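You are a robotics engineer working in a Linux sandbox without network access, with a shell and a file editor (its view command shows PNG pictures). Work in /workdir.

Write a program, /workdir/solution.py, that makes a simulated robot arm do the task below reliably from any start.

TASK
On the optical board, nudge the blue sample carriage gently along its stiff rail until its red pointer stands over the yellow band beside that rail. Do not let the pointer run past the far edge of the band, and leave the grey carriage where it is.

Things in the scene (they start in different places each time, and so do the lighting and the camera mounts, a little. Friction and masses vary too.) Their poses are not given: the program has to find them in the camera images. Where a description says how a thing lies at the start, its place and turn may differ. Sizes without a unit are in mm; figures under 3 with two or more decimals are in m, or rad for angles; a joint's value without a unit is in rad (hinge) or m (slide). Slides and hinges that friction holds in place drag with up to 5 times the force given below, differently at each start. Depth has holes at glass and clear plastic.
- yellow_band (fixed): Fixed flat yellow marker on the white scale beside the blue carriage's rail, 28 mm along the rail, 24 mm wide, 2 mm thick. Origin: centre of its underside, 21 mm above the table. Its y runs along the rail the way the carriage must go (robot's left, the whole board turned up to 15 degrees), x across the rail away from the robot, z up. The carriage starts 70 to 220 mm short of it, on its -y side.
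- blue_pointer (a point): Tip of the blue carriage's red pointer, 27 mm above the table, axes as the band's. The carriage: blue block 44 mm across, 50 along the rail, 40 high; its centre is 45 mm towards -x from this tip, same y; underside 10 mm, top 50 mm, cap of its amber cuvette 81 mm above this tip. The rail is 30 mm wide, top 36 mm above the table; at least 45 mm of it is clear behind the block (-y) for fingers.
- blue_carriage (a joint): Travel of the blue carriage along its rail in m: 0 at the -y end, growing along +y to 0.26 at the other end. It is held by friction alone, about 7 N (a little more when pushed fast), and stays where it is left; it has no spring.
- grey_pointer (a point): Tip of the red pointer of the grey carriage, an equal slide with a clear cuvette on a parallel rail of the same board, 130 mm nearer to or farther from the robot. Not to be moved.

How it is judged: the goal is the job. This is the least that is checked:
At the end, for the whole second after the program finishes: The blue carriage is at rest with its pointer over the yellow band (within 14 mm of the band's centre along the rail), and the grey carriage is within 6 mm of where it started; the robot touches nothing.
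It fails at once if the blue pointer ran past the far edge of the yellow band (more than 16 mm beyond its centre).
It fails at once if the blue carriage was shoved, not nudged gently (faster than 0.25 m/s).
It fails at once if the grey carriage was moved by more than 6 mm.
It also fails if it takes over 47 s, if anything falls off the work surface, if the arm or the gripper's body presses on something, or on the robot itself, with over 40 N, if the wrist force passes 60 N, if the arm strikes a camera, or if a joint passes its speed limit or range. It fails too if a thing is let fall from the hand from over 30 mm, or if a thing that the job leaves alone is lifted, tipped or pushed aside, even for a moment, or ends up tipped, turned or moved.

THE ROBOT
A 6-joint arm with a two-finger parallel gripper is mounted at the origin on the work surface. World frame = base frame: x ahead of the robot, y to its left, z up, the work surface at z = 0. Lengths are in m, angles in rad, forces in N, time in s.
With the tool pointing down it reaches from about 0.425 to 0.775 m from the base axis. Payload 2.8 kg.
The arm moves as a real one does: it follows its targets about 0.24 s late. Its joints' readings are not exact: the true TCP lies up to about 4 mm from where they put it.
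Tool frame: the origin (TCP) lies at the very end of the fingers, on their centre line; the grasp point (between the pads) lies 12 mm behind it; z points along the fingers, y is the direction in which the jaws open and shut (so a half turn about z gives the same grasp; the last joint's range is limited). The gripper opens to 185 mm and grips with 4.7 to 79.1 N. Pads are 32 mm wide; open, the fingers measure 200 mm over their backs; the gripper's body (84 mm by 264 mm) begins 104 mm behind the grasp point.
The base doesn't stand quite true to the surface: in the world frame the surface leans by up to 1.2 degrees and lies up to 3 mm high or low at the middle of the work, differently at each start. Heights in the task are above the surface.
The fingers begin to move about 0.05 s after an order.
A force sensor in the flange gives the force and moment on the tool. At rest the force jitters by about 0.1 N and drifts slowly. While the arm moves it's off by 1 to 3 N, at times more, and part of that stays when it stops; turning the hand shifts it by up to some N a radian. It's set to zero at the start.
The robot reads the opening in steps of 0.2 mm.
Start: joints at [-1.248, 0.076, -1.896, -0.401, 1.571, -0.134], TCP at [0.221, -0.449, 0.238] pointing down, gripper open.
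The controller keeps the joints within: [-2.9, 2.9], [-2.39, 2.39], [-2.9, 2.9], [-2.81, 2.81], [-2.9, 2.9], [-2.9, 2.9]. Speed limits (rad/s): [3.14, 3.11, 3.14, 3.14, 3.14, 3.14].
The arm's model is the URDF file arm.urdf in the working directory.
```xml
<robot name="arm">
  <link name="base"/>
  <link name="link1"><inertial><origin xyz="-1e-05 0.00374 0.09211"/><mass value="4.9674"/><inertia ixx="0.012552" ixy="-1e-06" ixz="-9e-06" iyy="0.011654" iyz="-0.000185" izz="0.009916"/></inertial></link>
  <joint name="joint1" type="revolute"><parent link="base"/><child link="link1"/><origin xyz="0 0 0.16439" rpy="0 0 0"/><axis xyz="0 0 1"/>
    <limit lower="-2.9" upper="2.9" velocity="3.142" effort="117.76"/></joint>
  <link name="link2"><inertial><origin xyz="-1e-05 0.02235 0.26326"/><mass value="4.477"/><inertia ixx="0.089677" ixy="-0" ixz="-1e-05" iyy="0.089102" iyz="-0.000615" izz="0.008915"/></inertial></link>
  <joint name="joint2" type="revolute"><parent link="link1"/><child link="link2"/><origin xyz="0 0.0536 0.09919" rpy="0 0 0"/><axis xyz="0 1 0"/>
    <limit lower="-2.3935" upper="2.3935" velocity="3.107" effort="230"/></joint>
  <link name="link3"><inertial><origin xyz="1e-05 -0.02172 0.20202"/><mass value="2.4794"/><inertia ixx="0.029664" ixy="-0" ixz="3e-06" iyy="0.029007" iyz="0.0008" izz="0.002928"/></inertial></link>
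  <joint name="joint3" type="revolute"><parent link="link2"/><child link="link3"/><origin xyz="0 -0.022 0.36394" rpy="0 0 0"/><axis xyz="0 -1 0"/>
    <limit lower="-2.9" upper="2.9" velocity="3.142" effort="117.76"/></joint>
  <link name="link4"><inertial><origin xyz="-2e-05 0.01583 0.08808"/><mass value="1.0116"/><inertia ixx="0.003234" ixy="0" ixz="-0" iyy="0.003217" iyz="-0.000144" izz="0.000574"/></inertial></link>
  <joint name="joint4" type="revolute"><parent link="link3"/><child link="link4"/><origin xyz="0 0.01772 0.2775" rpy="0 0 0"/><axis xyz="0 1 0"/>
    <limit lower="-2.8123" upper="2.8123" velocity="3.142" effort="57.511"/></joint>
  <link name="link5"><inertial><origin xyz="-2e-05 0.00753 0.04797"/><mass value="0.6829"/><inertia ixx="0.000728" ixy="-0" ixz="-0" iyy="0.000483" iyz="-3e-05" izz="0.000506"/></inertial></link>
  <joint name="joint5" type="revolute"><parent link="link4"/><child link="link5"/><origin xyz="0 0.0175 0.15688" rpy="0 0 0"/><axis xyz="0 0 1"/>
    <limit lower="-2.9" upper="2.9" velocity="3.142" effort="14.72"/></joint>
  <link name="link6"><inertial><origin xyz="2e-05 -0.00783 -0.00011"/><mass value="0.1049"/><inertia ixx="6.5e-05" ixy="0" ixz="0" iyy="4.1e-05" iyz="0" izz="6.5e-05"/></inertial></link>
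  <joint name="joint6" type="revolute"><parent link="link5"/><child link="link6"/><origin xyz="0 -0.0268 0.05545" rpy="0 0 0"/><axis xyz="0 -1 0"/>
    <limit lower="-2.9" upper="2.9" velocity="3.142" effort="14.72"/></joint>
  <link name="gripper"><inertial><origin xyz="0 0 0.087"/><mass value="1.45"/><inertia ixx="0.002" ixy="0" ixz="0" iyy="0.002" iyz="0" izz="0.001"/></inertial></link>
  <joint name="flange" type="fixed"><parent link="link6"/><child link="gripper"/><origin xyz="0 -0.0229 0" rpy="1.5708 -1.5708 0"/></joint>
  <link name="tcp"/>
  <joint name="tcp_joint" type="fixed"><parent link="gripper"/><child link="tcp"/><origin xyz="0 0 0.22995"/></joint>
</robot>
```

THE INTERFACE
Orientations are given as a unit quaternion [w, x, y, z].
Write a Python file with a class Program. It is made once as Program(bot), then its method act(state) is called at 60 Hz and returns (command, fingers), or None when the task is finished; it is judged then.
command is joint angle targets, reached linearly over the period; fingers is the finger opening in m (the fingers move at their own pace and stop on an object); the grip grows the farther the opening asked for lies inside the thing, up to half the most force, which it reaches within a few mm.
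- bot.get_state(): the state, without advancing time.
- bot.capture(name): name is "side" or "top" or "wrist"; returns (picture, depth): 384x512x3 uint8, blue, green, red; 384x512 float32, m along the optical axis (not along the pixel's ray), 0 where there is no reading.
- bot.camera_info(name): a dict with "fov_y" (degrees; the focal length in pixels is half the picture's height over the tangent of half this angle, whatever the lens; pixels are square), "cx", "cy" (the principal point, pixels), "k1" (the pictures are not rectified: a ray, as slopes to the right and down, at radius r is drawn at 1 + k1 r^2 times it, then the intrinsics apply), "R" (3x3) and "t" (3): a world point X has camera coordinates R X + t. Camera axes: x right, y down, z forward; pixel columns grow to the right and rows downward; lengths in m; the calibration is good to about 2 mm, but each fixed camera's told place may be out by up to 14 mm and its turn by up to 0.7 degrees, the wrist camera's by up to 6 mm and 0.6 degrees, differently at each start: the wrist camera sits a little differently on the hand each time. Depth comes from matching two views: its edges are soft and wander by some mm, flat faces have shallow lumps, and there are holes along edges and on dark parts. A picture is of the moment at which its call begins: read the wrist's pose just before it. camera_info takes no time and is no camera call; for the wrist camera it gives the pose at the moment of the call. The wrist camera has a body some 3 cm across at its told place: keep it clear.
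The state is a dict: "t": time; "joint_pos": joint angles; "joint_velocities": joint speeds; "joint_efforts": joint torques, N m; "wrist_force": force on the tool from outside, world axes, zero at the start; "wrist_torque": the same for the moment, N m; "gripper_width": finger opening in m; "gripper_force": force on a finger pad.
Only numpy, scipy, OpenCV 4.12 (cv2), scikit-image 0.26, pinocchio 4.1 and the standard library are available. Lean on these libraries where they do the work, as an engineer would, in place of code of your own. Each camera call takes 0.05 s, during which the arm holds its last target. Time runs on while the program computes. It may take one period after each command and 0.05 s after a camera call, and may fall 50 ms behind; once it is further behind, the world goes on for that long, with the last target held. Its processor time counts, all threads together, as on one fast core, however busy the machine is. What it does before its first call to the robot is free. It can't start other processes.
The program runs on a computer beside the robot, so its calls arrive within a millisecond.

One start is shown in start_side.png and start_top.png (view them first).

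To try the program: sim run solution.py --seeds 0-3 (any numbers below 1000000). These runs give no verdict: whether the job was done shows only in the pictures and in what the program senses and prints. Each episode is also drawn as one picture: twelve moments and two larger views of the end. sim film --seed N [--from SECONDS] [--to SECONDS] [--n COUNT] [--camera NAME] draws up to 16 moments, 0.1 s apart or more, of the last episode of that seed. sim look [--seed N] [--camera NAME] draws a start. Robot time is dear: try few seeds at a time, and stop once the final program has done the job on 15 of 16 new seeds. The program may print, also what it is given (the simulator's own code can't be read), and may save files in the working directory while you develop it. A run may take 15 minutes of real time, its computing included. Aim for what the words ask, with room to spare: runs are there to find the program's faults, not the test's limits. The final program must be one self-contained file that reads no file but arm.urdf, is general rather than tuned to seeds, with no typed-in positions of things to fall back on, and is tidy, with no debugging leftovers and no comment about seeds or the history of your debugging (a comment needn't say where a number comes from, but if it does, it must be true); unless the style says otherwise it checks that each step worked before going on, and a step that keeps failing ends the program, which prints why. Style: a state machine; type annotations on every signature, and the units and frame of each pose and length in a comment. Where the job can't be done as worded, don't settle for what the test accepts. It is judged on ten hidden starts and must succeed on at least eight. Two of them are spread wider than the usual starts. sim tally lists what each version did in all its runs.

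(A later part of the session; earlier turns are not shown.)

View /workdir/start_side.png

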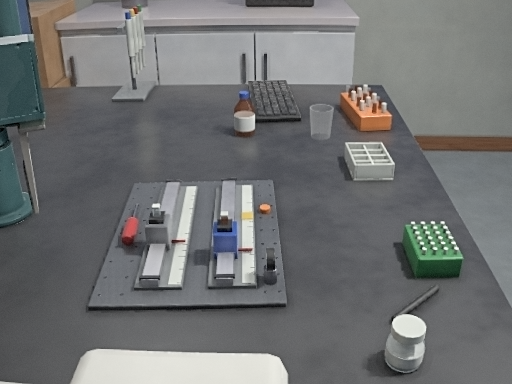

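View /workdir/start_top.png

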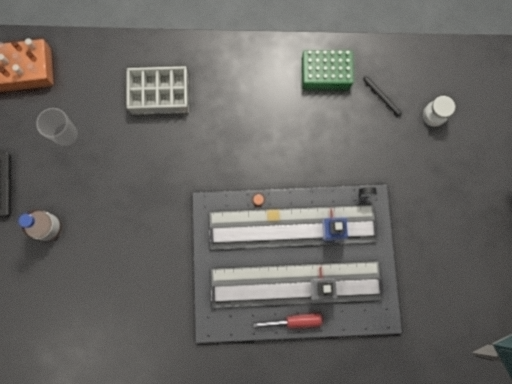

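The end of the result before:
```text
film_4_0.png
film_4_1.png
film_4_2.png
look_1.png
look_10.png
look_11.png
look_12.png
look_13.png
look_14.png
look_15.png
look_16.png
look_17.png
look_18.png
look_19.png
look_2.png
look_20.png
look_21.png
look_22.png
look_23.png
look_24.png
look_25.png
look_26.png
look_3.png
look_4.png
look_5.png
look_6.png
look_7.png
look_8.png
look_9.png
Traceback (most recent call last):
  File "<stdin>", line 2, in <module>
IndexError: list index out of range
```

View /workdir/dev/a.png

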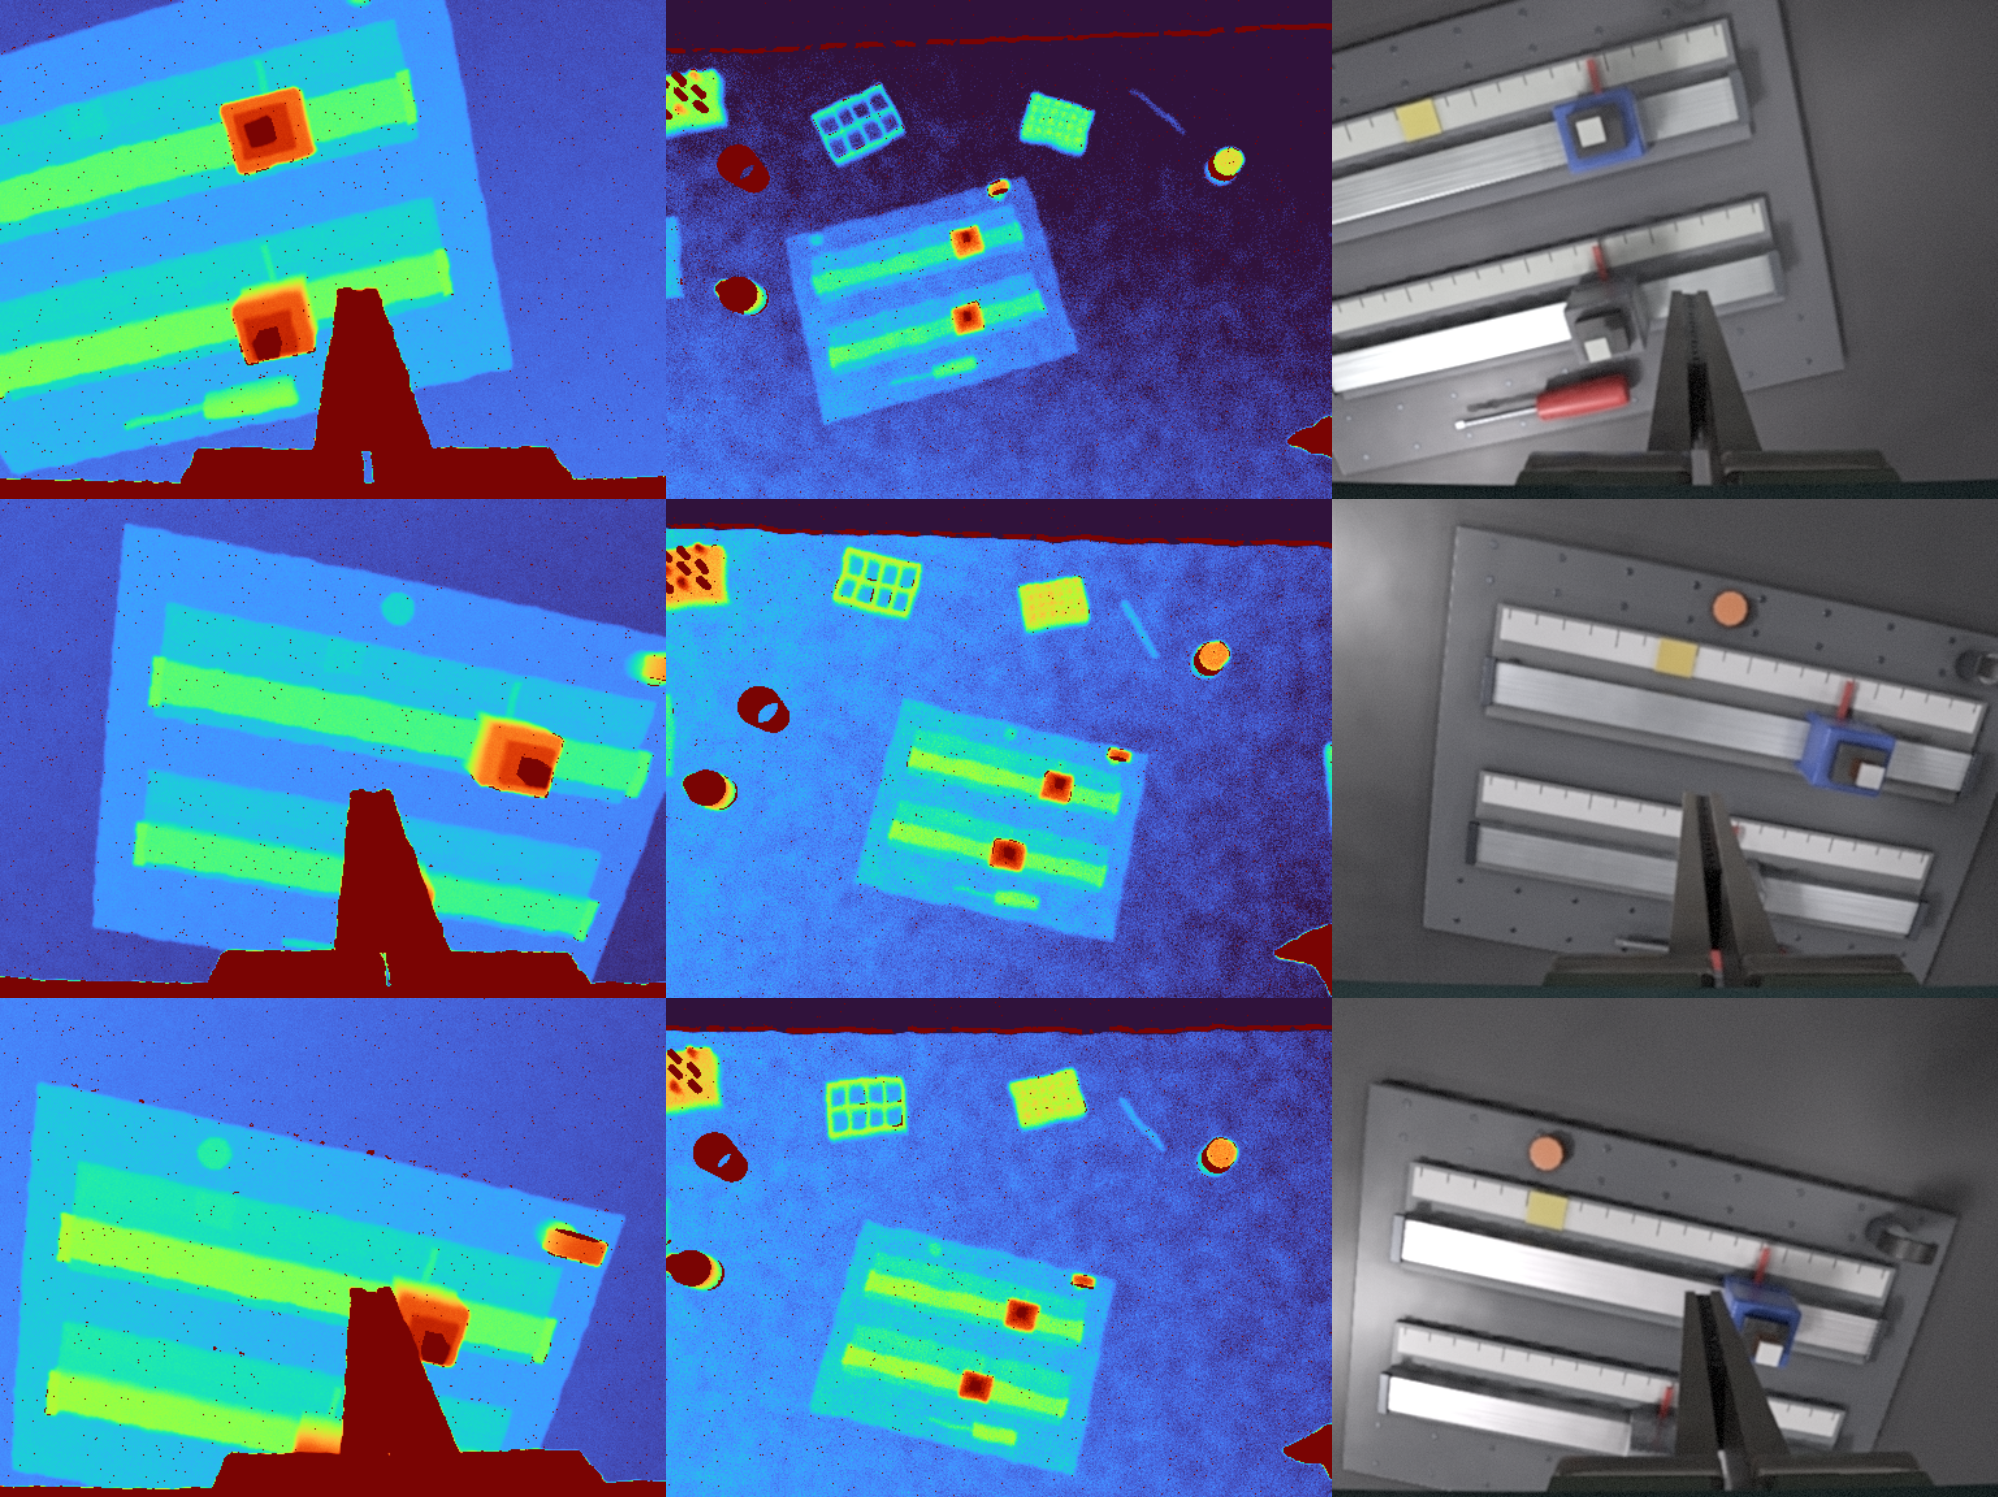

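```bash
cd /workdir; python3 - <<'E'
import cv2,glob,numpy as np
im=[cv2.imread(f'pics/look_{s}.png') for s in range(7,27)]
for i in im:
    h=cv2.cvtColor(i,cv2.COLOR_BGR2HSV);k=(h[...,0]>17)&(h[...,0]<38)&(h[...,1]>50)&(h[...,2]>80)
    N,lab,st,c=cv2.connectedComponentsWithStats(k.astype('u1'))
    print([(st[j,4],np.median(h[lab==j],0).tolist()) for j in range(1,N) if st[j,4]>25],np.median(i.reshape(-1,3),0))
im=[cv2.resize(i,(400,300)) for i in im]
cv2.imwrite('dev/a.png',np.vstack([np.hstack(im[i:i+5]) for i in range(0,20,5)]))
E
```

View /workdir/dev/a.png

```text
[(np.int32(166), [26.0, 80.0, 220.0])] [ 98. 100. 102.]
[(np.int32(180), [27.0, 80.0, 224.0])] [ 99. 101. 104.]
[(np.int32(166), [25.0, 82.5, 211.5])] [ 99. 101. 103.]
[(np.int32(150), [23.0, 79.5, 217.0])] [96. 97. 99.]
[(np.int32(175), [22.0, 87.0, 206.0])] [ 96.  98. 100.]
[(np.int32(165), [25.0, 76.0, 206.0])] [93. 96. 98.]
[(np.int32(170), [25.5, 81.0, 211.0])] [102. 104. 106.]
[(np.int32(180), [23.0, 80.0, 217.0])] [ 99. 101. 103.]
[(np.int32(179), [25.0, 81.0, 222.0])] [ 99. 102. 103.]
[(np.int32(169), [20.0, 84.0, 206.0])] [ 96.  98. 101.]
[(np.int32(172), [23.0, 80.0, 233.5])] [101. 102. 104.]
[(np.int32(183), [21.0, 79.0, 208.0])] [89. 91. 94.]
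[(np.int32(172), [22.0, 84.0, 221.0])] [94. 95. 98.]
[(np.int32(175), [23.0, 82.0, 206.0])] [92. 94. 96.]
[(np.int32(166), [23.0, 80.0, 228.0])] [ 97.  98. 102.]
[(np.int32(146), [21.0, 76.0, 214.0])] [94. 95. 97.]
[(np.int32(161), [27.0, 79.0, 217.0])] [101. 102. 105.]
[(np.int32(157), [24.0, 79.0, 224.0])] [ 98.  99. 102.]
[(np.int32(164), [20.0, 85.0, 206.0])] [ 98. 101. 102.]
[(np.int32(171), [25.0, 80.0, 218.0])] [91. 94. 95.]
```

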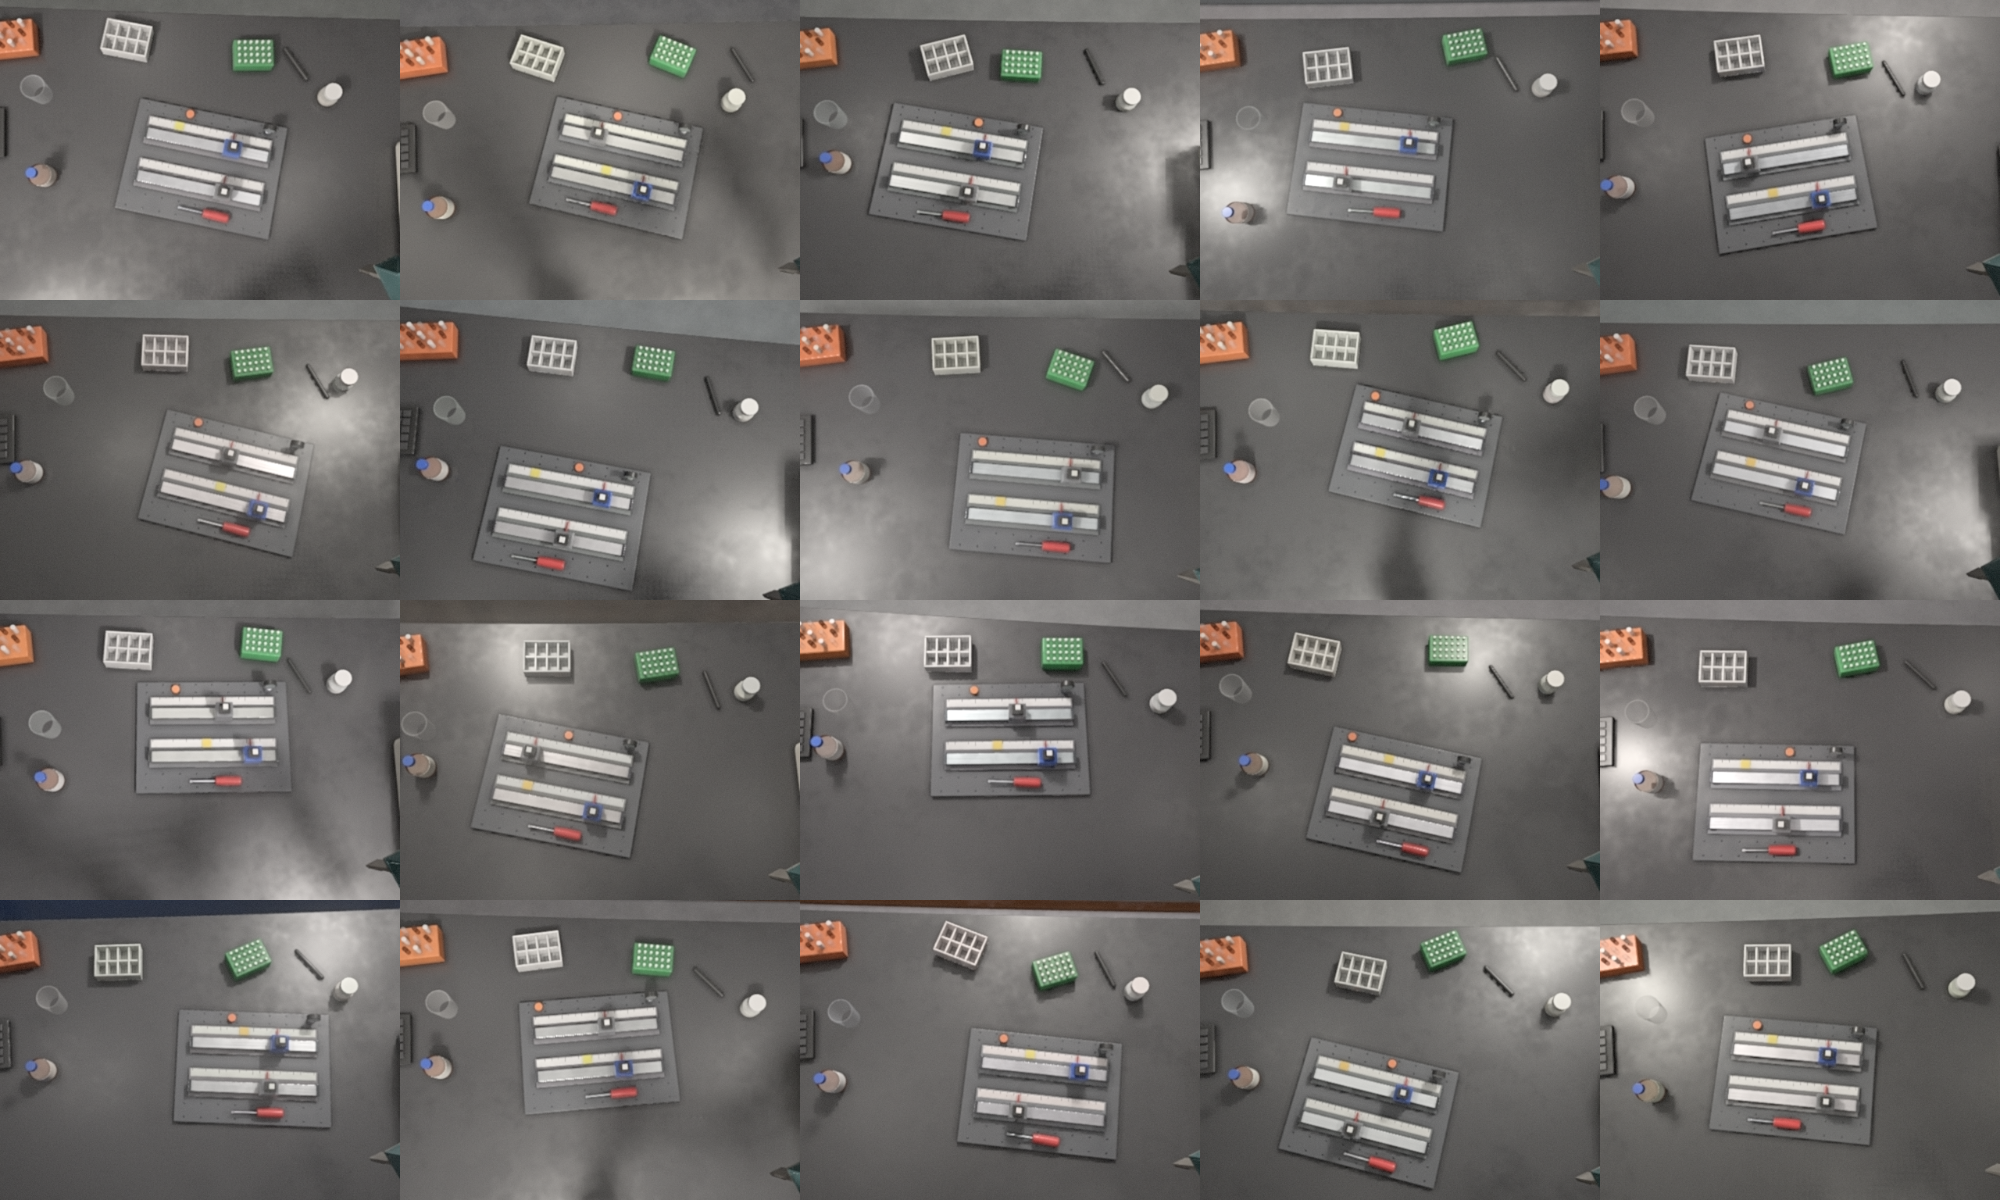

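```bash
cd /workdir; cat > solution.py <<'E'
"""Nudge the blue carriage along its rail until its pointer stands over the yellow band.

A fixed camera finds the carriage and the band, and the wrist camera then measures the rail.
The shut fingers go down behind the block and push it in slow strokes that get shorter near
the band. The distance from pointer to band is measured again after every stroke.

Units are m, rad, N and s. Frames:
  world  the robot's base frame.
  rail   origin on the centre line of the rail's top, level with the band along the rail;
         y the way the carriage must go, x across the rail towards the scale, z up.
  tool   origin (TCP) at the finger tips, z along the fingers, y the way the jaws open.
"""
from __future__ import annotations

from collections import Counter
from enum import Enum, auto
from typing import Any, Callable, Generator, Optional

import cv2
import numpy as np
import pinocchio as pin

Array = np.ndarray
Command = tuple[Array, float]  # joint targets (rad), finger opening (m)
Motion = Generator[Command, None, None]

PERIOD = 1 / 60  # s between commands
SHUT = 0.0  # m, finger opening

# The scene. Lengths in m, rail frame.
BLOCK_HALF_LENGTH = 0.025  # along y
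BLOCK_TOP_Z = 0.041
BAND_LENGTH = 0.028  # along y
BAND_X = 0.042  # of its centre, roughly
BAND_TOP_Z = -0.013
POINTER_X = (0.024, 0.052)  # the span in which the pointer shows beside the block
POINTER_Z = -0.008
MAX_BOARD_TURN = np.radians(35)  # rad about world z, with room for a rough sighting

# The plan. Lengths in m, rail frame.
FINGER_HALF_THICKNESS = 0.009  # of both fingers shut, along y
SURVEY_X = -0.010  # TCP; keeps the fingers out of the wrist camera's view of the rail
SURVEY_Z = 0.155  # TCP
HOVER_Z = 0.090  # TCP, above the cuvette's cap
PUSH_Z = 0.018  # TCP, about half way up the block
ENTRY_GAP = 0.016  # between fingers and block on the way down
RELEASE_GAP = 0.012  # how far the fingers back off before they rise
MAX_STROKE = 0.090
STOP_SHORT = 0.015  # a long stroke ends this far before the band's centre
AIM_TOLERANCE = 0.002  # pushing ends when the pointer is this near the band's centre
DONE_TOLERANCE = 0.008  # the final check accepts this
MAX_LOST_TRAVEL = 0.015  # the fingers may advance this much more than the pointer does

# Speeds (mean over a move), forces and times.
JOINT_SPEED = 0.5  # rad/s
TRAVEL_SPEED = 0.10  # m/s
ENTRY_SPEED = 0.04  # m/s
PUSH_SPEED = 0.03  # m/s
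MIN_MOVE_TIME = 0.5  # s
SETTLE_TIME = 0.45  # s, longer than the arm's lag
BUMP_FORCE = 12.0  # N, ends a move that should touch nothing
JAM_FORCE = 48.0  # N, ends a push
MAX_FAILURES = 3  # of any one step
DEADLINE = 41.0  # s, leaves time to withdraw

# Colours: OpenCV hue from, hue to (0 to 180, may wrap), least saturation (0 to 255).
YELLOW = (16, 40, 50)
BLUE = (100, 128, 70)
RED = (165, 9, 60)
MIN_BRIGHTNESS = 35

# Tool axes in a level frame: fingers down, wrist camera on the +x side.
TOOL_DOWN = np.diag([1.0, -1.0, -1.0])


class State(Enum):
    LOCATE = auto()
    SURVEY = auto()
    ENTER = auto()
    PUSH = auto()
    WITHDRAW = auto()
    VERIFY = auto()
    DONE = auto()
    FAILED = auto()


Step = Generator[Command, None, State]


class StepFailed(Exception):
    """A step's check did not pass; the message says why."""


def to_frame(frame: pin.SE3, points: Array) -> Array:
    """World points (..., 3; m) in a frame given by its world pose (m)."""
    return (points - frame.translation) @ frame.rotation


def rail_frame(origin: Array, direction: Array) -> pin.SE3:
    """World pose (m) of a rail through origin (world, m) along direction (world)."""
    y = direction / np.linalg.norm(direction)
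    x = np.cross(y, [0.0, 0.0, 1.0])
    x /= np.linalg.norm(x)
    return pin.SE3(np.column_stack([x, y, np.cross(x, y)]), origin)


class View:
    """One colour and depth picture with its camera's calibration."""

    def __init__(self, bot: Any, camera: str) -> None:
        info = bot.camera_info(camera)
        picture, self.depth = bot.capture(camera)  # depth: m along the optical axis
        self.hsv = cv2.cvtColor(picture, cv2.COLOR_BGR2HSV)
        focal = picture.shape[0] / 2 / np.tan(np.radians(info["fov_y"]) / 2)  # pixels
        self.intrinsics = np.array([[focal, 0, info["cx"]], [0, focal, info["cy"]], [0, 0, 1]])
        self.distortion = np.array([info["k1"], 0.0, 0.0, 0.0])
        self.rotation = np.asarray(info["R"])  # world to camera
        self.centre = -self.rotation.T @ np.asarray(info["t"])  # world, m

    def colour(self, shade: tuple[int, int, int]) -> Array:
        """Mask of the pixels that have the given shade."""
        low, high, saturation = shade
        hue = self.hsv[..., 0].astype(np.int16)
        return (((hue - low) % 180 <= (high - low) % 180)
                & (self.hsv[..., 1] >= saturation) & (self.hsv[..., 2] >= MIN_BRIGHTNESS))

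    def rays(self, mask: Array) -> Array:
        """World directions of the masked pixels, scaled to unit depth."""
        pixels = np.argwhere(mask)[:, None, ::-1].astype(np.float64)
        if len(pixels) == 0:
            return np.empty((0, 3))
        slopes = cv2.undistortPoints(pixels, self.intrinsics, self.distortion)[:, 0]
        return np.column_stack([slopes, np.ones(len(slopes))]) @ self.rotation

    def points(self, mask: Array) -> Array:
        """Points (world, m) of the masked pixels that have a depth."""
        mask = mask & (self.depth > 0)
        return self.centre + self.rays(mask) * self.depth[mask][:, None]

    def on_level(self, mask: Array, rail: pin.SE3, z: float) -> Array:
        """Points (rail, m) where the masked pixels' rays meet the level z (rail, m)."""
        centre = to_frame(rail, self.centre)
        rays = self.rays(mask) @ rail.rotation
        return centre + rays * ((z - centre[2]) / rays[:, 2:])

    def blobs(self, shade: tuple[int, int, int]) -> list[Array]:
        """Points (world, m) of each patch of the given shade, largest patch first."""
        mask = cv2.morphologyEx(self.colour(shade).astype(np.uint8), cv2.MORPH_CLOSE,
                                np.ones((5, 5), np.uint8))
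        _, labels, stats, _ = cv2.connectedComponentsWithStats(mask)
        largest = 1 + np.argsort(-stats[1:, cv2.CC_STAT_AREA])[:8]
        patches = (self.points(labels == label) for label in largest)
        return [patch for patch in patches if len(patch) >= 20]


def sight_rail(view: View) -> Optional[tuple[pin.SE3, float]]:
    """Rough rail pose (world, m) and block y (rail, m) from a band and a block that fit."""
    blocks = view.blobs(BLUE)
    for patch in view.blobs(YELLOW):
        band = np.median(patch, axis=0)  # world, m
        if not -0.01 < band[2] < 0.055:
            continue
        for block in blocks:
            low, high = np.percentile(block, [3, 97], axis=0)  # world, m
            offset = band[:2] - (low + high)[:2] / 2  # block to band; world, m
            distance = np.linalg.norm(offset)  # m
            rise = high[2] - band[2]  # m
            if not (0.03 < distance < 0.30 and abs(rise - BLOCK_TOP_Z + BAND_TOP_Z) < 0.025):
                continue
            skew = np.arcsin(min(1.0, BAND_X / distance))  # rad, offset against the rail
            turn = np.arctan2(-offset[0], offset[1]) + skew  # rad about world z
            if abs(turn) < MAX_BOARD_TURN:
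                axes = pin.rpy.rpyToMatrix(0.0, 0.0, turn)
                origin = band - axes @ [BAND_X, 0.0, BAND_TOP_Z]  # world, m
                return pin.SE3(axes, origin), -distance * np.cos(skew)
    return None


def fit_rail(view: View, rail: pin.SE3, block_y: float) -> pin.SE3:
    """Refine a rough rail pose (world, m) on the rail's top, clear of block_y (rail, m)."""
    grid = np.zeros(view.depth.shape, bool)
    grid[::2, ::2] = True
    cloud = view.points(grid)  # world, m
    for reach in (0.08, 0.14, 0.20, 0.20):  # m each way from half way to the band
        x, y, z = to_frame(rail, cloud).T  # rail, m
        top = cloud[(np.abs(x) < 0.028) & (np.abs(z) < 0.006) & (np.abs(y - block_y / 2) < reach)
                    & (np.abs(y - block_y) > BLOCK_HALF_LENGTH + 0.010)]
        if len(top) < 200:
            raise StepFailed("no rail shows beside the band")
        line = cv2.fitLine(top.astype(np.float32), cv2.DIST_L2, 0, 0.01, 0.01)
        direction, centre = line.reshape(2, 3).astype(np.float64)  # world; centre in m
        direction *= np.sign(direction @ rail.rotation[:, 1])
        rail = rail_frame(centre + direction * ((rail.translation - centre) @ direction), direction)
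    width = np.ptp(np.percentile(to_frame(rail, top)[:, 0], [2, 98]))  # m
    if not 0.020 < width < 0.042:
        raise StepFailed(f"what was taken for the rail is {width * 1000:.0f} mm wide")
    return rail


def find_pointer(view: View, rail: pin.SE3, expected_y: float) -> float:
    """The blue carriage's pointer's y (rail, m), sought near expected_y (rail, m)."""
    x, y, _ = view.on_level(view.colour(RED), rail, POINTER_Z).T
    y = y[(POINTER_X[0] < x) & (x < POINTER_X[1]) & (np.abs(y - expected_y) < 0.035)]
    if len(y) < 15:
        raise StepFailed("the pointer is not where it should be")
    return float(np.median(y))


def find_band(view: View, rail: pin.SE3) -> Optional[float]:
    """The y (rail, m) half way between the band's ends; None unless both ends show."""
    x, y, _ = view.on_level(view.colour(YELLOW), rail, BAND_TOP_Z).T
    y = y[(np.abs(x - BAND_X) < 0.018) & (np.abs(y) < BAND_LENGTH)]
    if len(y) < 100:
        return None
    near, far = np.percentile(y, [1, 99])
    return float(near + far) / 2 if abs(far - near - BAND_LENGTH) < 0.004 else None


class Arm:
    """Kinematics and force-guarded moves; each move yields one command a period."""

    def __init__(self, bot: Any) -> None:
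        self.model = pin.buildModelFromUrdf("arm.urdf")
        self.data = self.model.createData()
        self.tcp = self.model.getFrameId("tcp")
        self.state: dict[str, Any] = bot.get_state()
        self.target = np.array(self.state["joint_pos"])  # rad
        self.force_zero = np.zeros(3)  # world, N

    def pose(self, joints: Array) -> pin.SE3:
        """The tool's pose (world, m) at the given joint angles (rad)."""
        pin.framesForwardKinematics(self.model, self.data, joints)
        return self.data.oMf[self.tcp].copy()

    def solve(self, goal: pin.SE3) -> Array:
        """Joint angles (rad) near the present target for a tool pose (world, m)."""
        joints = self.target.copy()
        for _ in range(100):
            error = pin.log6(self.pose(joints).actInv(goal)).vector
            if np.linalg.norm(error) < 1e-6:
                return joints
            jacobian = pin.computeFrameJacobian(self.model, self.data, joints, self.tcp)
            step = np.linalg.solve(jacobian.T @ jacobian + 1e-5 * np.eye(6), jacobian.T @ error)
            joints = np.clip(joints + step / max(1.0, np.abs(step).max() / 0.2),
                             self.model.lowerPositionLimit + 0.05,
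                             self.model.upperPositionLimit - 0.05)
        raise StepFailed(f"{np.round(goal.translation, 3)} m (world) is out of reach")

    def zero_force(self) -> None:
        self.force_zero = np.array(self.state["wrist_force"])

    def force(self) -> float:
        """Size of the outside force on the tool (N) since it was last zeroed."""
        return float(np.linalg.norm(self.state["wrist_force"] - self.force_zero))

    def settle(self) -> Motion:
        for _ in range(round(SETTLE_TIME / PERIOD)):
            yield self.target, SHUT

    def follow(self, path: Callable[[float], Array], duration: float, limit: float) -> Motion:
        """Run path (0..1 to joint angles, rad) in duration (s); stop at the force limit (N)."""
        count = int(np.ceil(max(duration, MIN_MOVE_TIME) / PERIOD))
        for share in np.linspace(0.0, 1.0, count + 1)[1:]:
            force = self.force()
            if force > limit:
                self.target = np.array(self.state["joint_pos"])
                yield from self.settle()
                raise StepFailed(f"the tool met {force:.0f} N")
            self.target = path(share * share * (3 - 2 * share))
            yield self.target, SHUT
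        yield from self.settle()

    def swing(self, goal: pin.SE3) -> Motion:
        """Move in joint space, well above the table, to a tool pose (world, m)."""
        start = self.target
        change = self.solve(goal) - start  # rad
        yield from self.follow(lambda share: start + share * change,
                               np.abs(change).max() / JOINT_SPEED, np.inf)

    def slide(self, goal: pin.SE3, speed: float, limit: float = np.inf) -> Motion:
        """Move straight to a tool pose (world, m) at speed (m/s), up to a force limit (N)."""
        self.solve(goal)
        start = self.pose(self.target)
        shift = goal.translation - start.translation  # world, m
        turn = pin.log3(start.rotation.T @ goal.rotation)  # tool, rad

        def path(share: float) -> Array:
            return self.solve(pin.SE3(start.rotation @ pin.exp3(share * turn),
                                      start.translation + share * shift))

        yield from self.follow(path, np.linalg.norm(shift) / speed, limit)


class Program:
    """The state machine: LOCATE, SURVEY, ENTER, PUSH (repeated), WITHDRAW, VERIFY."""

    def __init__(self, bot: Any) -> None:
        self.bot = bot
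        self.arm = Arm(bot)
        self.rail = pin.SE3.Identity()  # world, m; set by LOCATE
        self.pointer_y = 0.0  # rail, m; set by LOCATE
        self.band_y = 0.0  # rail, m
        self.slack = 0.0  # m along the rail, free between fingers and block
        self.lost_travel = 0.0  # m along the rail, gone by the fingers but not by the pointer
        self.lowered = False  # whether the fingers may be beside the block
        self.commands = self.run()

    def act(self, state: dict[str, Any]) -> Optional[Command]:
        self.arm.state = state
        return next(self.commands, None)

    def run(self) -> Motion:
        """Run the states; after a failed check, get clear and measure afresh."""
        steps = {State.LOCATE: self.locate, State.SURVEY: self.survey, State.ENTER: self.enter,
                 State.PUSH: self.push, State.WITHDRAW: self.withdraw, State.VERIFY: self.verify}
        failures: Counter[State] = Counter()
        state = State.LOCATE
        while state not in (State.DONE, State.FAILED):
            if self.arm.state["t"] > DEADLINE and state not in (State.WITHDRAW, State.VERIFY):
                print(f"Giving up: out of time before {state.name}.")
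                state = State.FAILED
                continue
            try:
                state = yield from steps[state]()
            except StepFailed as reason:
                failures[state] += 1
                print(f"{state.name} failed: {reason}.")
                if failures[state] >= MAX_FAILURES:
                    print(f"Giving up: {state.name} failed {MAX_FAILURES} times.")
                    state = State.FAILED
                elif state is not State.LOCATE:
                    state = State.WITHDRAW if self.lowered else State.SURVEY
        if self.lowered and failures[State.WITHDRAW] < MAX_FAILURES:
            try:
                yield from self.withdraw()
            except StepFailed as reason:
                print(f"WITHDRAW failed: {reason}.")

    @property
    def gap(self) -> float:
        """How far the pointer still has to go along the rail (m)."""
        return self.band_y - self.pointer_y

    def tool_pose(self, x: float, y: float, z: float) -> pin.SE3:
        """The tool's pose (world, m), square to the rail, with the TCP at x, y, z (rail, m)."""
        return self.rail * pin.SE3(TOOL_DOWN, np.array([x, y, z]))

    def tool_y(self) -> float:
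        """The commanded TCP's y (rail, m)."""
        return float(to_frame(self.rail, self.arm.pose(self.arm.target).translation)[1])

    def entry_y(self) -> float:
        """The TCP's y (rail, m) at which the fingers go down behind the block."""
        return self.pointer_y - BLOCK_HALF_LENGTH - ENTRY_GAP - FINGER_HALF_THICKNESS

    def measure(self, view: View, need_band: bool) -> None:
        """Update the pointer's place, and the band's if it is in view."""
        self.pointer_y = find_pointer(view, self.rail, self.pointer_y)
        band_y = find_band(view, self.rail)  # rail, m
        if band_y is not None:
            self.band_y = band_y
        elif need_band:
            raise StepFailed("the band is not in full view")

    def locate(self) -> Step:
        """Find the blue block and the band roughly, with the fixed cameras."""
        yield self.arm.target, SHUT
        for camera in ("top", "side"):
            sighting = sight_rail(View(self.bot, camera))
            if sighting is not None:
                self.rail, self.pointer_y = sighting
                return State.SURVEY
        raise StepFailed("no fixed camera shows a blue block short of a yellow band")

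    def survey(self) -> Step:
        """Measure the rail, the pointer and the band with the wrist camera."""
        yield from self.arm.swing(self.tool_pose(SURVEY_X, self.pointer_y / 2, SURVEY_Z))
        view = View(self.bot, "wrist")
        sighting = sight_rail(view)
        if sighting is not None:
            self.rail, self.pointer_y = sighting
        self.rail = fit_rail(view, self.rail, self.pointer_y)
        self.measure(view, need_band=True)
        return State.ENTER if self.gap > DONE_TOLERANCE else State.VERIFY

    def enter(self) -> Step:
        """Hover behind the block, check the spot from there, and lower the shut fingers."""
        yield from self.arm.slide(self.tool_pose(0.0, self.entry_y(), HOVER_Z), TRAVEL_SPEED)
        self.measure(View(self.bot, "wrist"), need_band=False)
        if abs(self.tool_y() - self.entry_y()) > ENTRY_GAP / 2:
            raise StepFailed("the block is not where the survey put it")
        if self.arm.state["gripper_width"] > 0.003:
            raise StepFailed("the fingers have not shut")
        self.arm.zero_force()
        self.lowered = True
        yield from self.arm.slide(self.tool_pose(0.0, self.entry_y(), PUSH_Z), ENTRY_SPEED,
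                                  BUMP_FORCE)
        if self.arm.force() > BUMP_FORCE:
            raise StepFailed("the fingers stand on something")
        self.slack, self.lost_travel = ENTRY_GAP, 0.0
        return State.PUSH

    def push(self) -> Step:
        """Make one stroke along the rail and check that the pointer came along."""
        stroke = self.gap  # m
        if stroke > 1.5 * STOP_SHORT or self.slack > 0:
            stroke = float(np.clip(self.gap - STOP_SHORT, 0.0, MAX_STROKE))
        goal = self.tool_pose(0.0, self.tool_y() + self.slack + stroke, PUSH_Z)
        yield from self.arm.slide(goal, PUSH_SPEED, JAM_FORCE)
        self.slack = 0.0
        self.pointer_y += stroke
        expected_y = self.pointer_y  # rail, m
        self.measure(View(self.bot, "wrist"), need_band=False)
        self.lost_travel += expected_y - self.pointer_y
        if self.gap < AIM_TOLERANCE:
            return State.WITHDRAW
        if self.lost_travel > MAX_LOST_TRAVEL:
            raise StepFailed("the carriage does not follow the fingers")
        return State.PUSH

    def withdraw(self) -> Step:
        """Back away from the block and rise clear of it."""
        y = self.tool_y() - (0.0 if self.slack > 0 else RELEASE_GAP)  # rail, m
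        yield from self.arm.slide(self.tool_pose(0.0, y, PUSH_Z), ENTRY_SPEED)
        yield from self.arm.slide(self.tool_pose(0.0, y, HOVER_Z), TRAVEL_SPEED)
        self.lowered = False
        return State.VERIFY

    def verify(self) -> Step:
        """With the fingers clear, check that the pointer stands over the band's middle."""
        yield from self.arm.settle()
        self.measure(View(self.bot, "wrist"), need_band=True)
        if self.gap > DONE_TOLERANCE:
            raise StepFailed(f"the pointer is {self.gap * 1000:.0f} mm short of the band's centre")
        if self.gap < -DONE_TOLERANCE:
            print(f"Giving up: the pointer is {-self.gap * 1000:.0f} mm past the band's centre.")
            return State.FAILED
        print(f"Done: the pointer is {-self.gap * 1000:+.1f} mm from the band's centre.")
        return State.DONE
E
cat > dev/mk.py <<'E'
# builds an instrumented copy of solution.py
src=open('solution.py').read()
src+='''

import pickle as _pk, time as _tm
_P=Program
class _Bot:
    def __init__(s,b): s.b=b; s.log=[]; s.i={}
    def get_state(s): return s.b.get_state()
    def camera_info(s,c): s.i[c]=s.b.camera_info(c); return s.i[c]
    def capture(s,c):
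        r=s.b.capture(c); s.log.append((c,s.i[c])+tuple(r)); return r
class Program(_P):
    def __init__(s,bot):
        super().__init__(_Bot(bot)); s.tr=[]; s.ms=[]
    def measure(s,view,need_band):
        super().measure(view,need_band)
        s.ms.append((len(s.bot.log)-1,s.rail.homogeneous,s.pointer_y,s.band_y))
        print('t%.1f ptr %.1f band %.1f(%s) tool-ptr %.1f F %.1f'%(s.arm.state['t'],s.pointer_y*1e3,s.band_y*1e3,find_band(view,s.rail) is not None,(s.tool_y()-s.pointer_y)*1e3,s.arm.force()))
    def act(s,st):
        r=super().act(st)
        s.tr.append((st['t'],*s.arm.pose(np.array(st['joint_pos'])).translation,*s.arm.pose(s.arm.target).translation,*(st['wrist_force']-s.arm.force_zero)))
        if r is None:
            for c in ('top','side'): s.bot.camera_info(c); s.bot.capture(c)
            print('rail',s.rail.translation.round(3),np.degrees(pin.rpy.matrixToRpy(s.rail.rotation)).round(1))
            _pk.dump(dict(log=s.bot.log,tr=np.array(s.tr),ms=s.ms,rail=s.rail.homogeneous),open('dev/r_%d.pkl'%(_tm.time()*1000),'wb'))
        return r
'''
open('dev/inst.py','w').write(src)
E
python3 dev/mk.py; sim run dev/inst.py --seeds 0-2
```

```text
seed 0: ran (19.13 s)
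  peaks (forces smoothed over 0.04 s; joint_speed as a share of its limit): {'wrist_N': 17.81, 'joint_speed': 0.24}
  printed:
    t2.9 ptr -167.7 band -0.4(True) tool-ptr 87.3 F 8.8
    t4.9 ptr -169.0 band -0.4(False) tool-ptr -48.7 F 9.1
    t11.2 ptr -84.1 band -1.7(True) tool-ptr -29.0 F 17.8
    t14.0 ptr -17.5 band -1.3(True) tool-ptr -28.2 F 17.4
    t15.1 ptr -1.4 band -1.7(True) tool-ptr -28.1 F 17.7
    t17.7 ptr -0.8 band -1.0(True) tool-ptr -40.7 F 1.8
    Done: the pointer is +0.1 mm from the band's centre.
    rail [0.536 0.117 0.042] [  1.   0. -13.]
seed 1: ran (18.08 s)
  peaks (forces smoothed over 0.04 s; joint_speed as a share of its limit): {'wrist_N': 18.72, 'joint_speed': 0.24}
  printed:
    t3.2 ptr -132.8 band 0.1(True) tool-ptr 80.5 F 9.1
    t5.2 ptr -134.3 band -1.1(True) tool-ptr -48.5 F 9.9
    t11.5 ptr -44.1 band -0.6(True) tool-ptr -34.2 F 19.0
    t12.9 ptr -16.0 band 0.2(True) tool-ptr -33.8 F 17.8
    t14.0 ptr 0.2 band -0.2(True) tool-ptr -33.7 F 18.3
    t16.6 ptr 0.3 band -0.3(True) tool-ptr -45.8 F 1.0
    Done: the pointer is +0.5 mm from the band's centre.
    rail [0.604 0.187 0.036] [ 0.1  0.  13.7]
seed 2: ran (17.57 s)
  peaks (forces smoothed over 0.04 s; joint_speed as a share of its limit): {'wrist_N': 17.99, 'joint_speed': 0.23}
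  printed:
    t2.6 ptr -131.1 band -0.2(True) tool-ptr 71.2 F 1.5
    t4.5 ptr -131.5 band -1.2(True) tool-ptr -49.6 F 2.9
    t10.9 ptr -46.5 band 0.3(True) tool-ptr -29.0 F 18.1
    t12.4 ptr -14.8 band 1.4(True) tool-ptr -28.8 F 15.7
    t13.5 ptr 1.4 band 0.6(True) tool-ptr -28.9 F 14.7
    t16.1 ptr 1.1 band 0.4(True) tool-ptr -40.6 F 1.4
    Done: the pointer is +0.7 mm from the band's centre.
    rail [0.574 0.019 0.034] [  0.4   0.  -11.2]
seed 0 drawn, picture: /workdir/pics/film_7_0.png
seed 1 drawn, picture: /workdir/pics/film_7_1.png
seed 2 drawn, picture: /workdir/pics/film_7_2.png
3 run
```

View /workdir/pics/film_7_0.png

```bash
cd /workdir; cat > dev/rv.py <<'E'
import pickle,glob,cv2,numpy as np,sys
from scipy.ndimage import uniform_filter1d as uf
n=int(sys.argv[1]); rows=[]
for f in sorted(glob.glob('dev/r_*.pkl'))[-n:]:
    o=pickle.load(open(f,'rb')); tr=o['tr']; R=o['rail']
    p=(tr[:,1:4]-R[:3,3])@R[:3,:3]; c=(tr[:,4:7]-R[:3,3])@R[:3,:3]; F=tr[:,7:]@R[:3,:3]
    v=uf(np.gradient(p[:,1],tr[:,0]),3); low=p[:,2]<.04
    print(f,'vmax %.3f'%v[low].max(),'F',F[low].min(0).round(1),F[low].max(0).round(1),'x,z dev',(p-c)[low&(c[:,2]<.0185)][:,[0,2]].mean(0).round(4),'dtmax',np.diff(tr[:,0]).max().round(2))
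    pl=np.full((384,512,3),255,'u1'); t=tr[:,0]/tr[-1,0]*511
    for y,col in ((F[:,1]*4,(0,0,255)),(F[:,0]*4,(0,160,0)),(F[:,2]*4,(255,0,0)),(v*2000,(0,0,0))):
        cv2.polylines(pl,[np.c_[t,192-y].astype('i4')],False,col)
    w=[l[2] for l in o['log'] if l[0]=='wrist']
    rows.append(np.hstack([w[0],w[2],w[-2],pl]))
cv2.imwrite('dev/a.png',np.vstack(rows))
E
python3 dev/rv.py 3
```

View /workdir/dev/a.png

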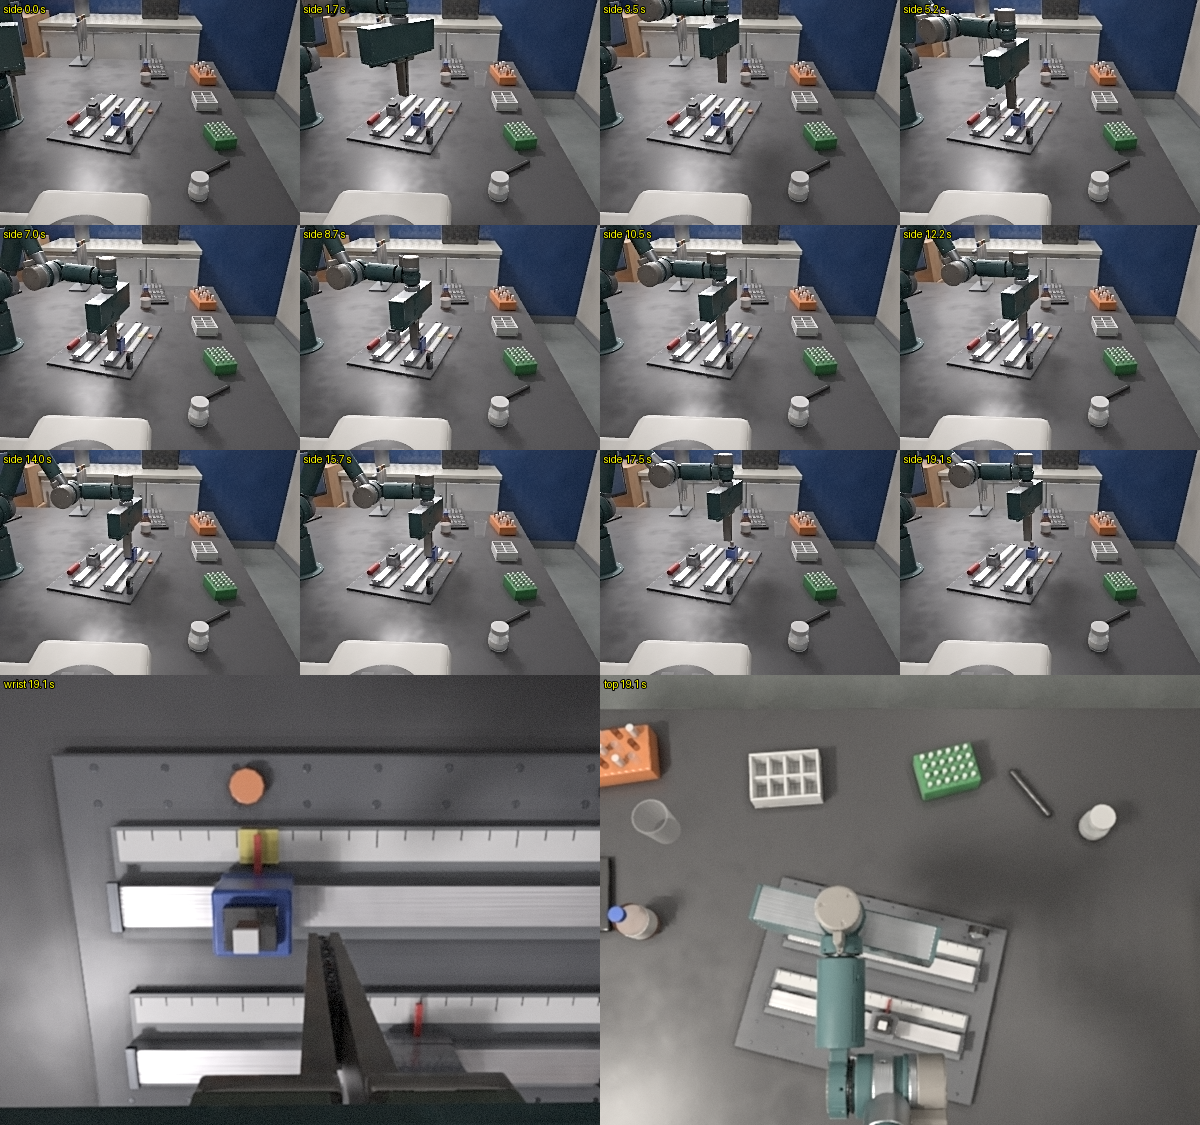

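```text
dev/r_1799217068443.pkl vmax 0.045 F [ -3.5 -14.9 -10.3] [12.8  0.4  3.3] x,z dev [-0.0006 -0.0001] dtmax 0.07
dev/r_1799217069244.pkl vmax 0.044 F [ -1.1 -14.8 -12. ] [10.4  0.4  0.9] x,z dev [-0.0002 -0.0008] dtmax 0.07
dev/r_1799217069867.pkl vmax 0.044 F [ -0.9 -15.   -9.4] [10.1  0.5  1.5] x,z dev [-0.0002 -0.0006] dtmax 0.07
```

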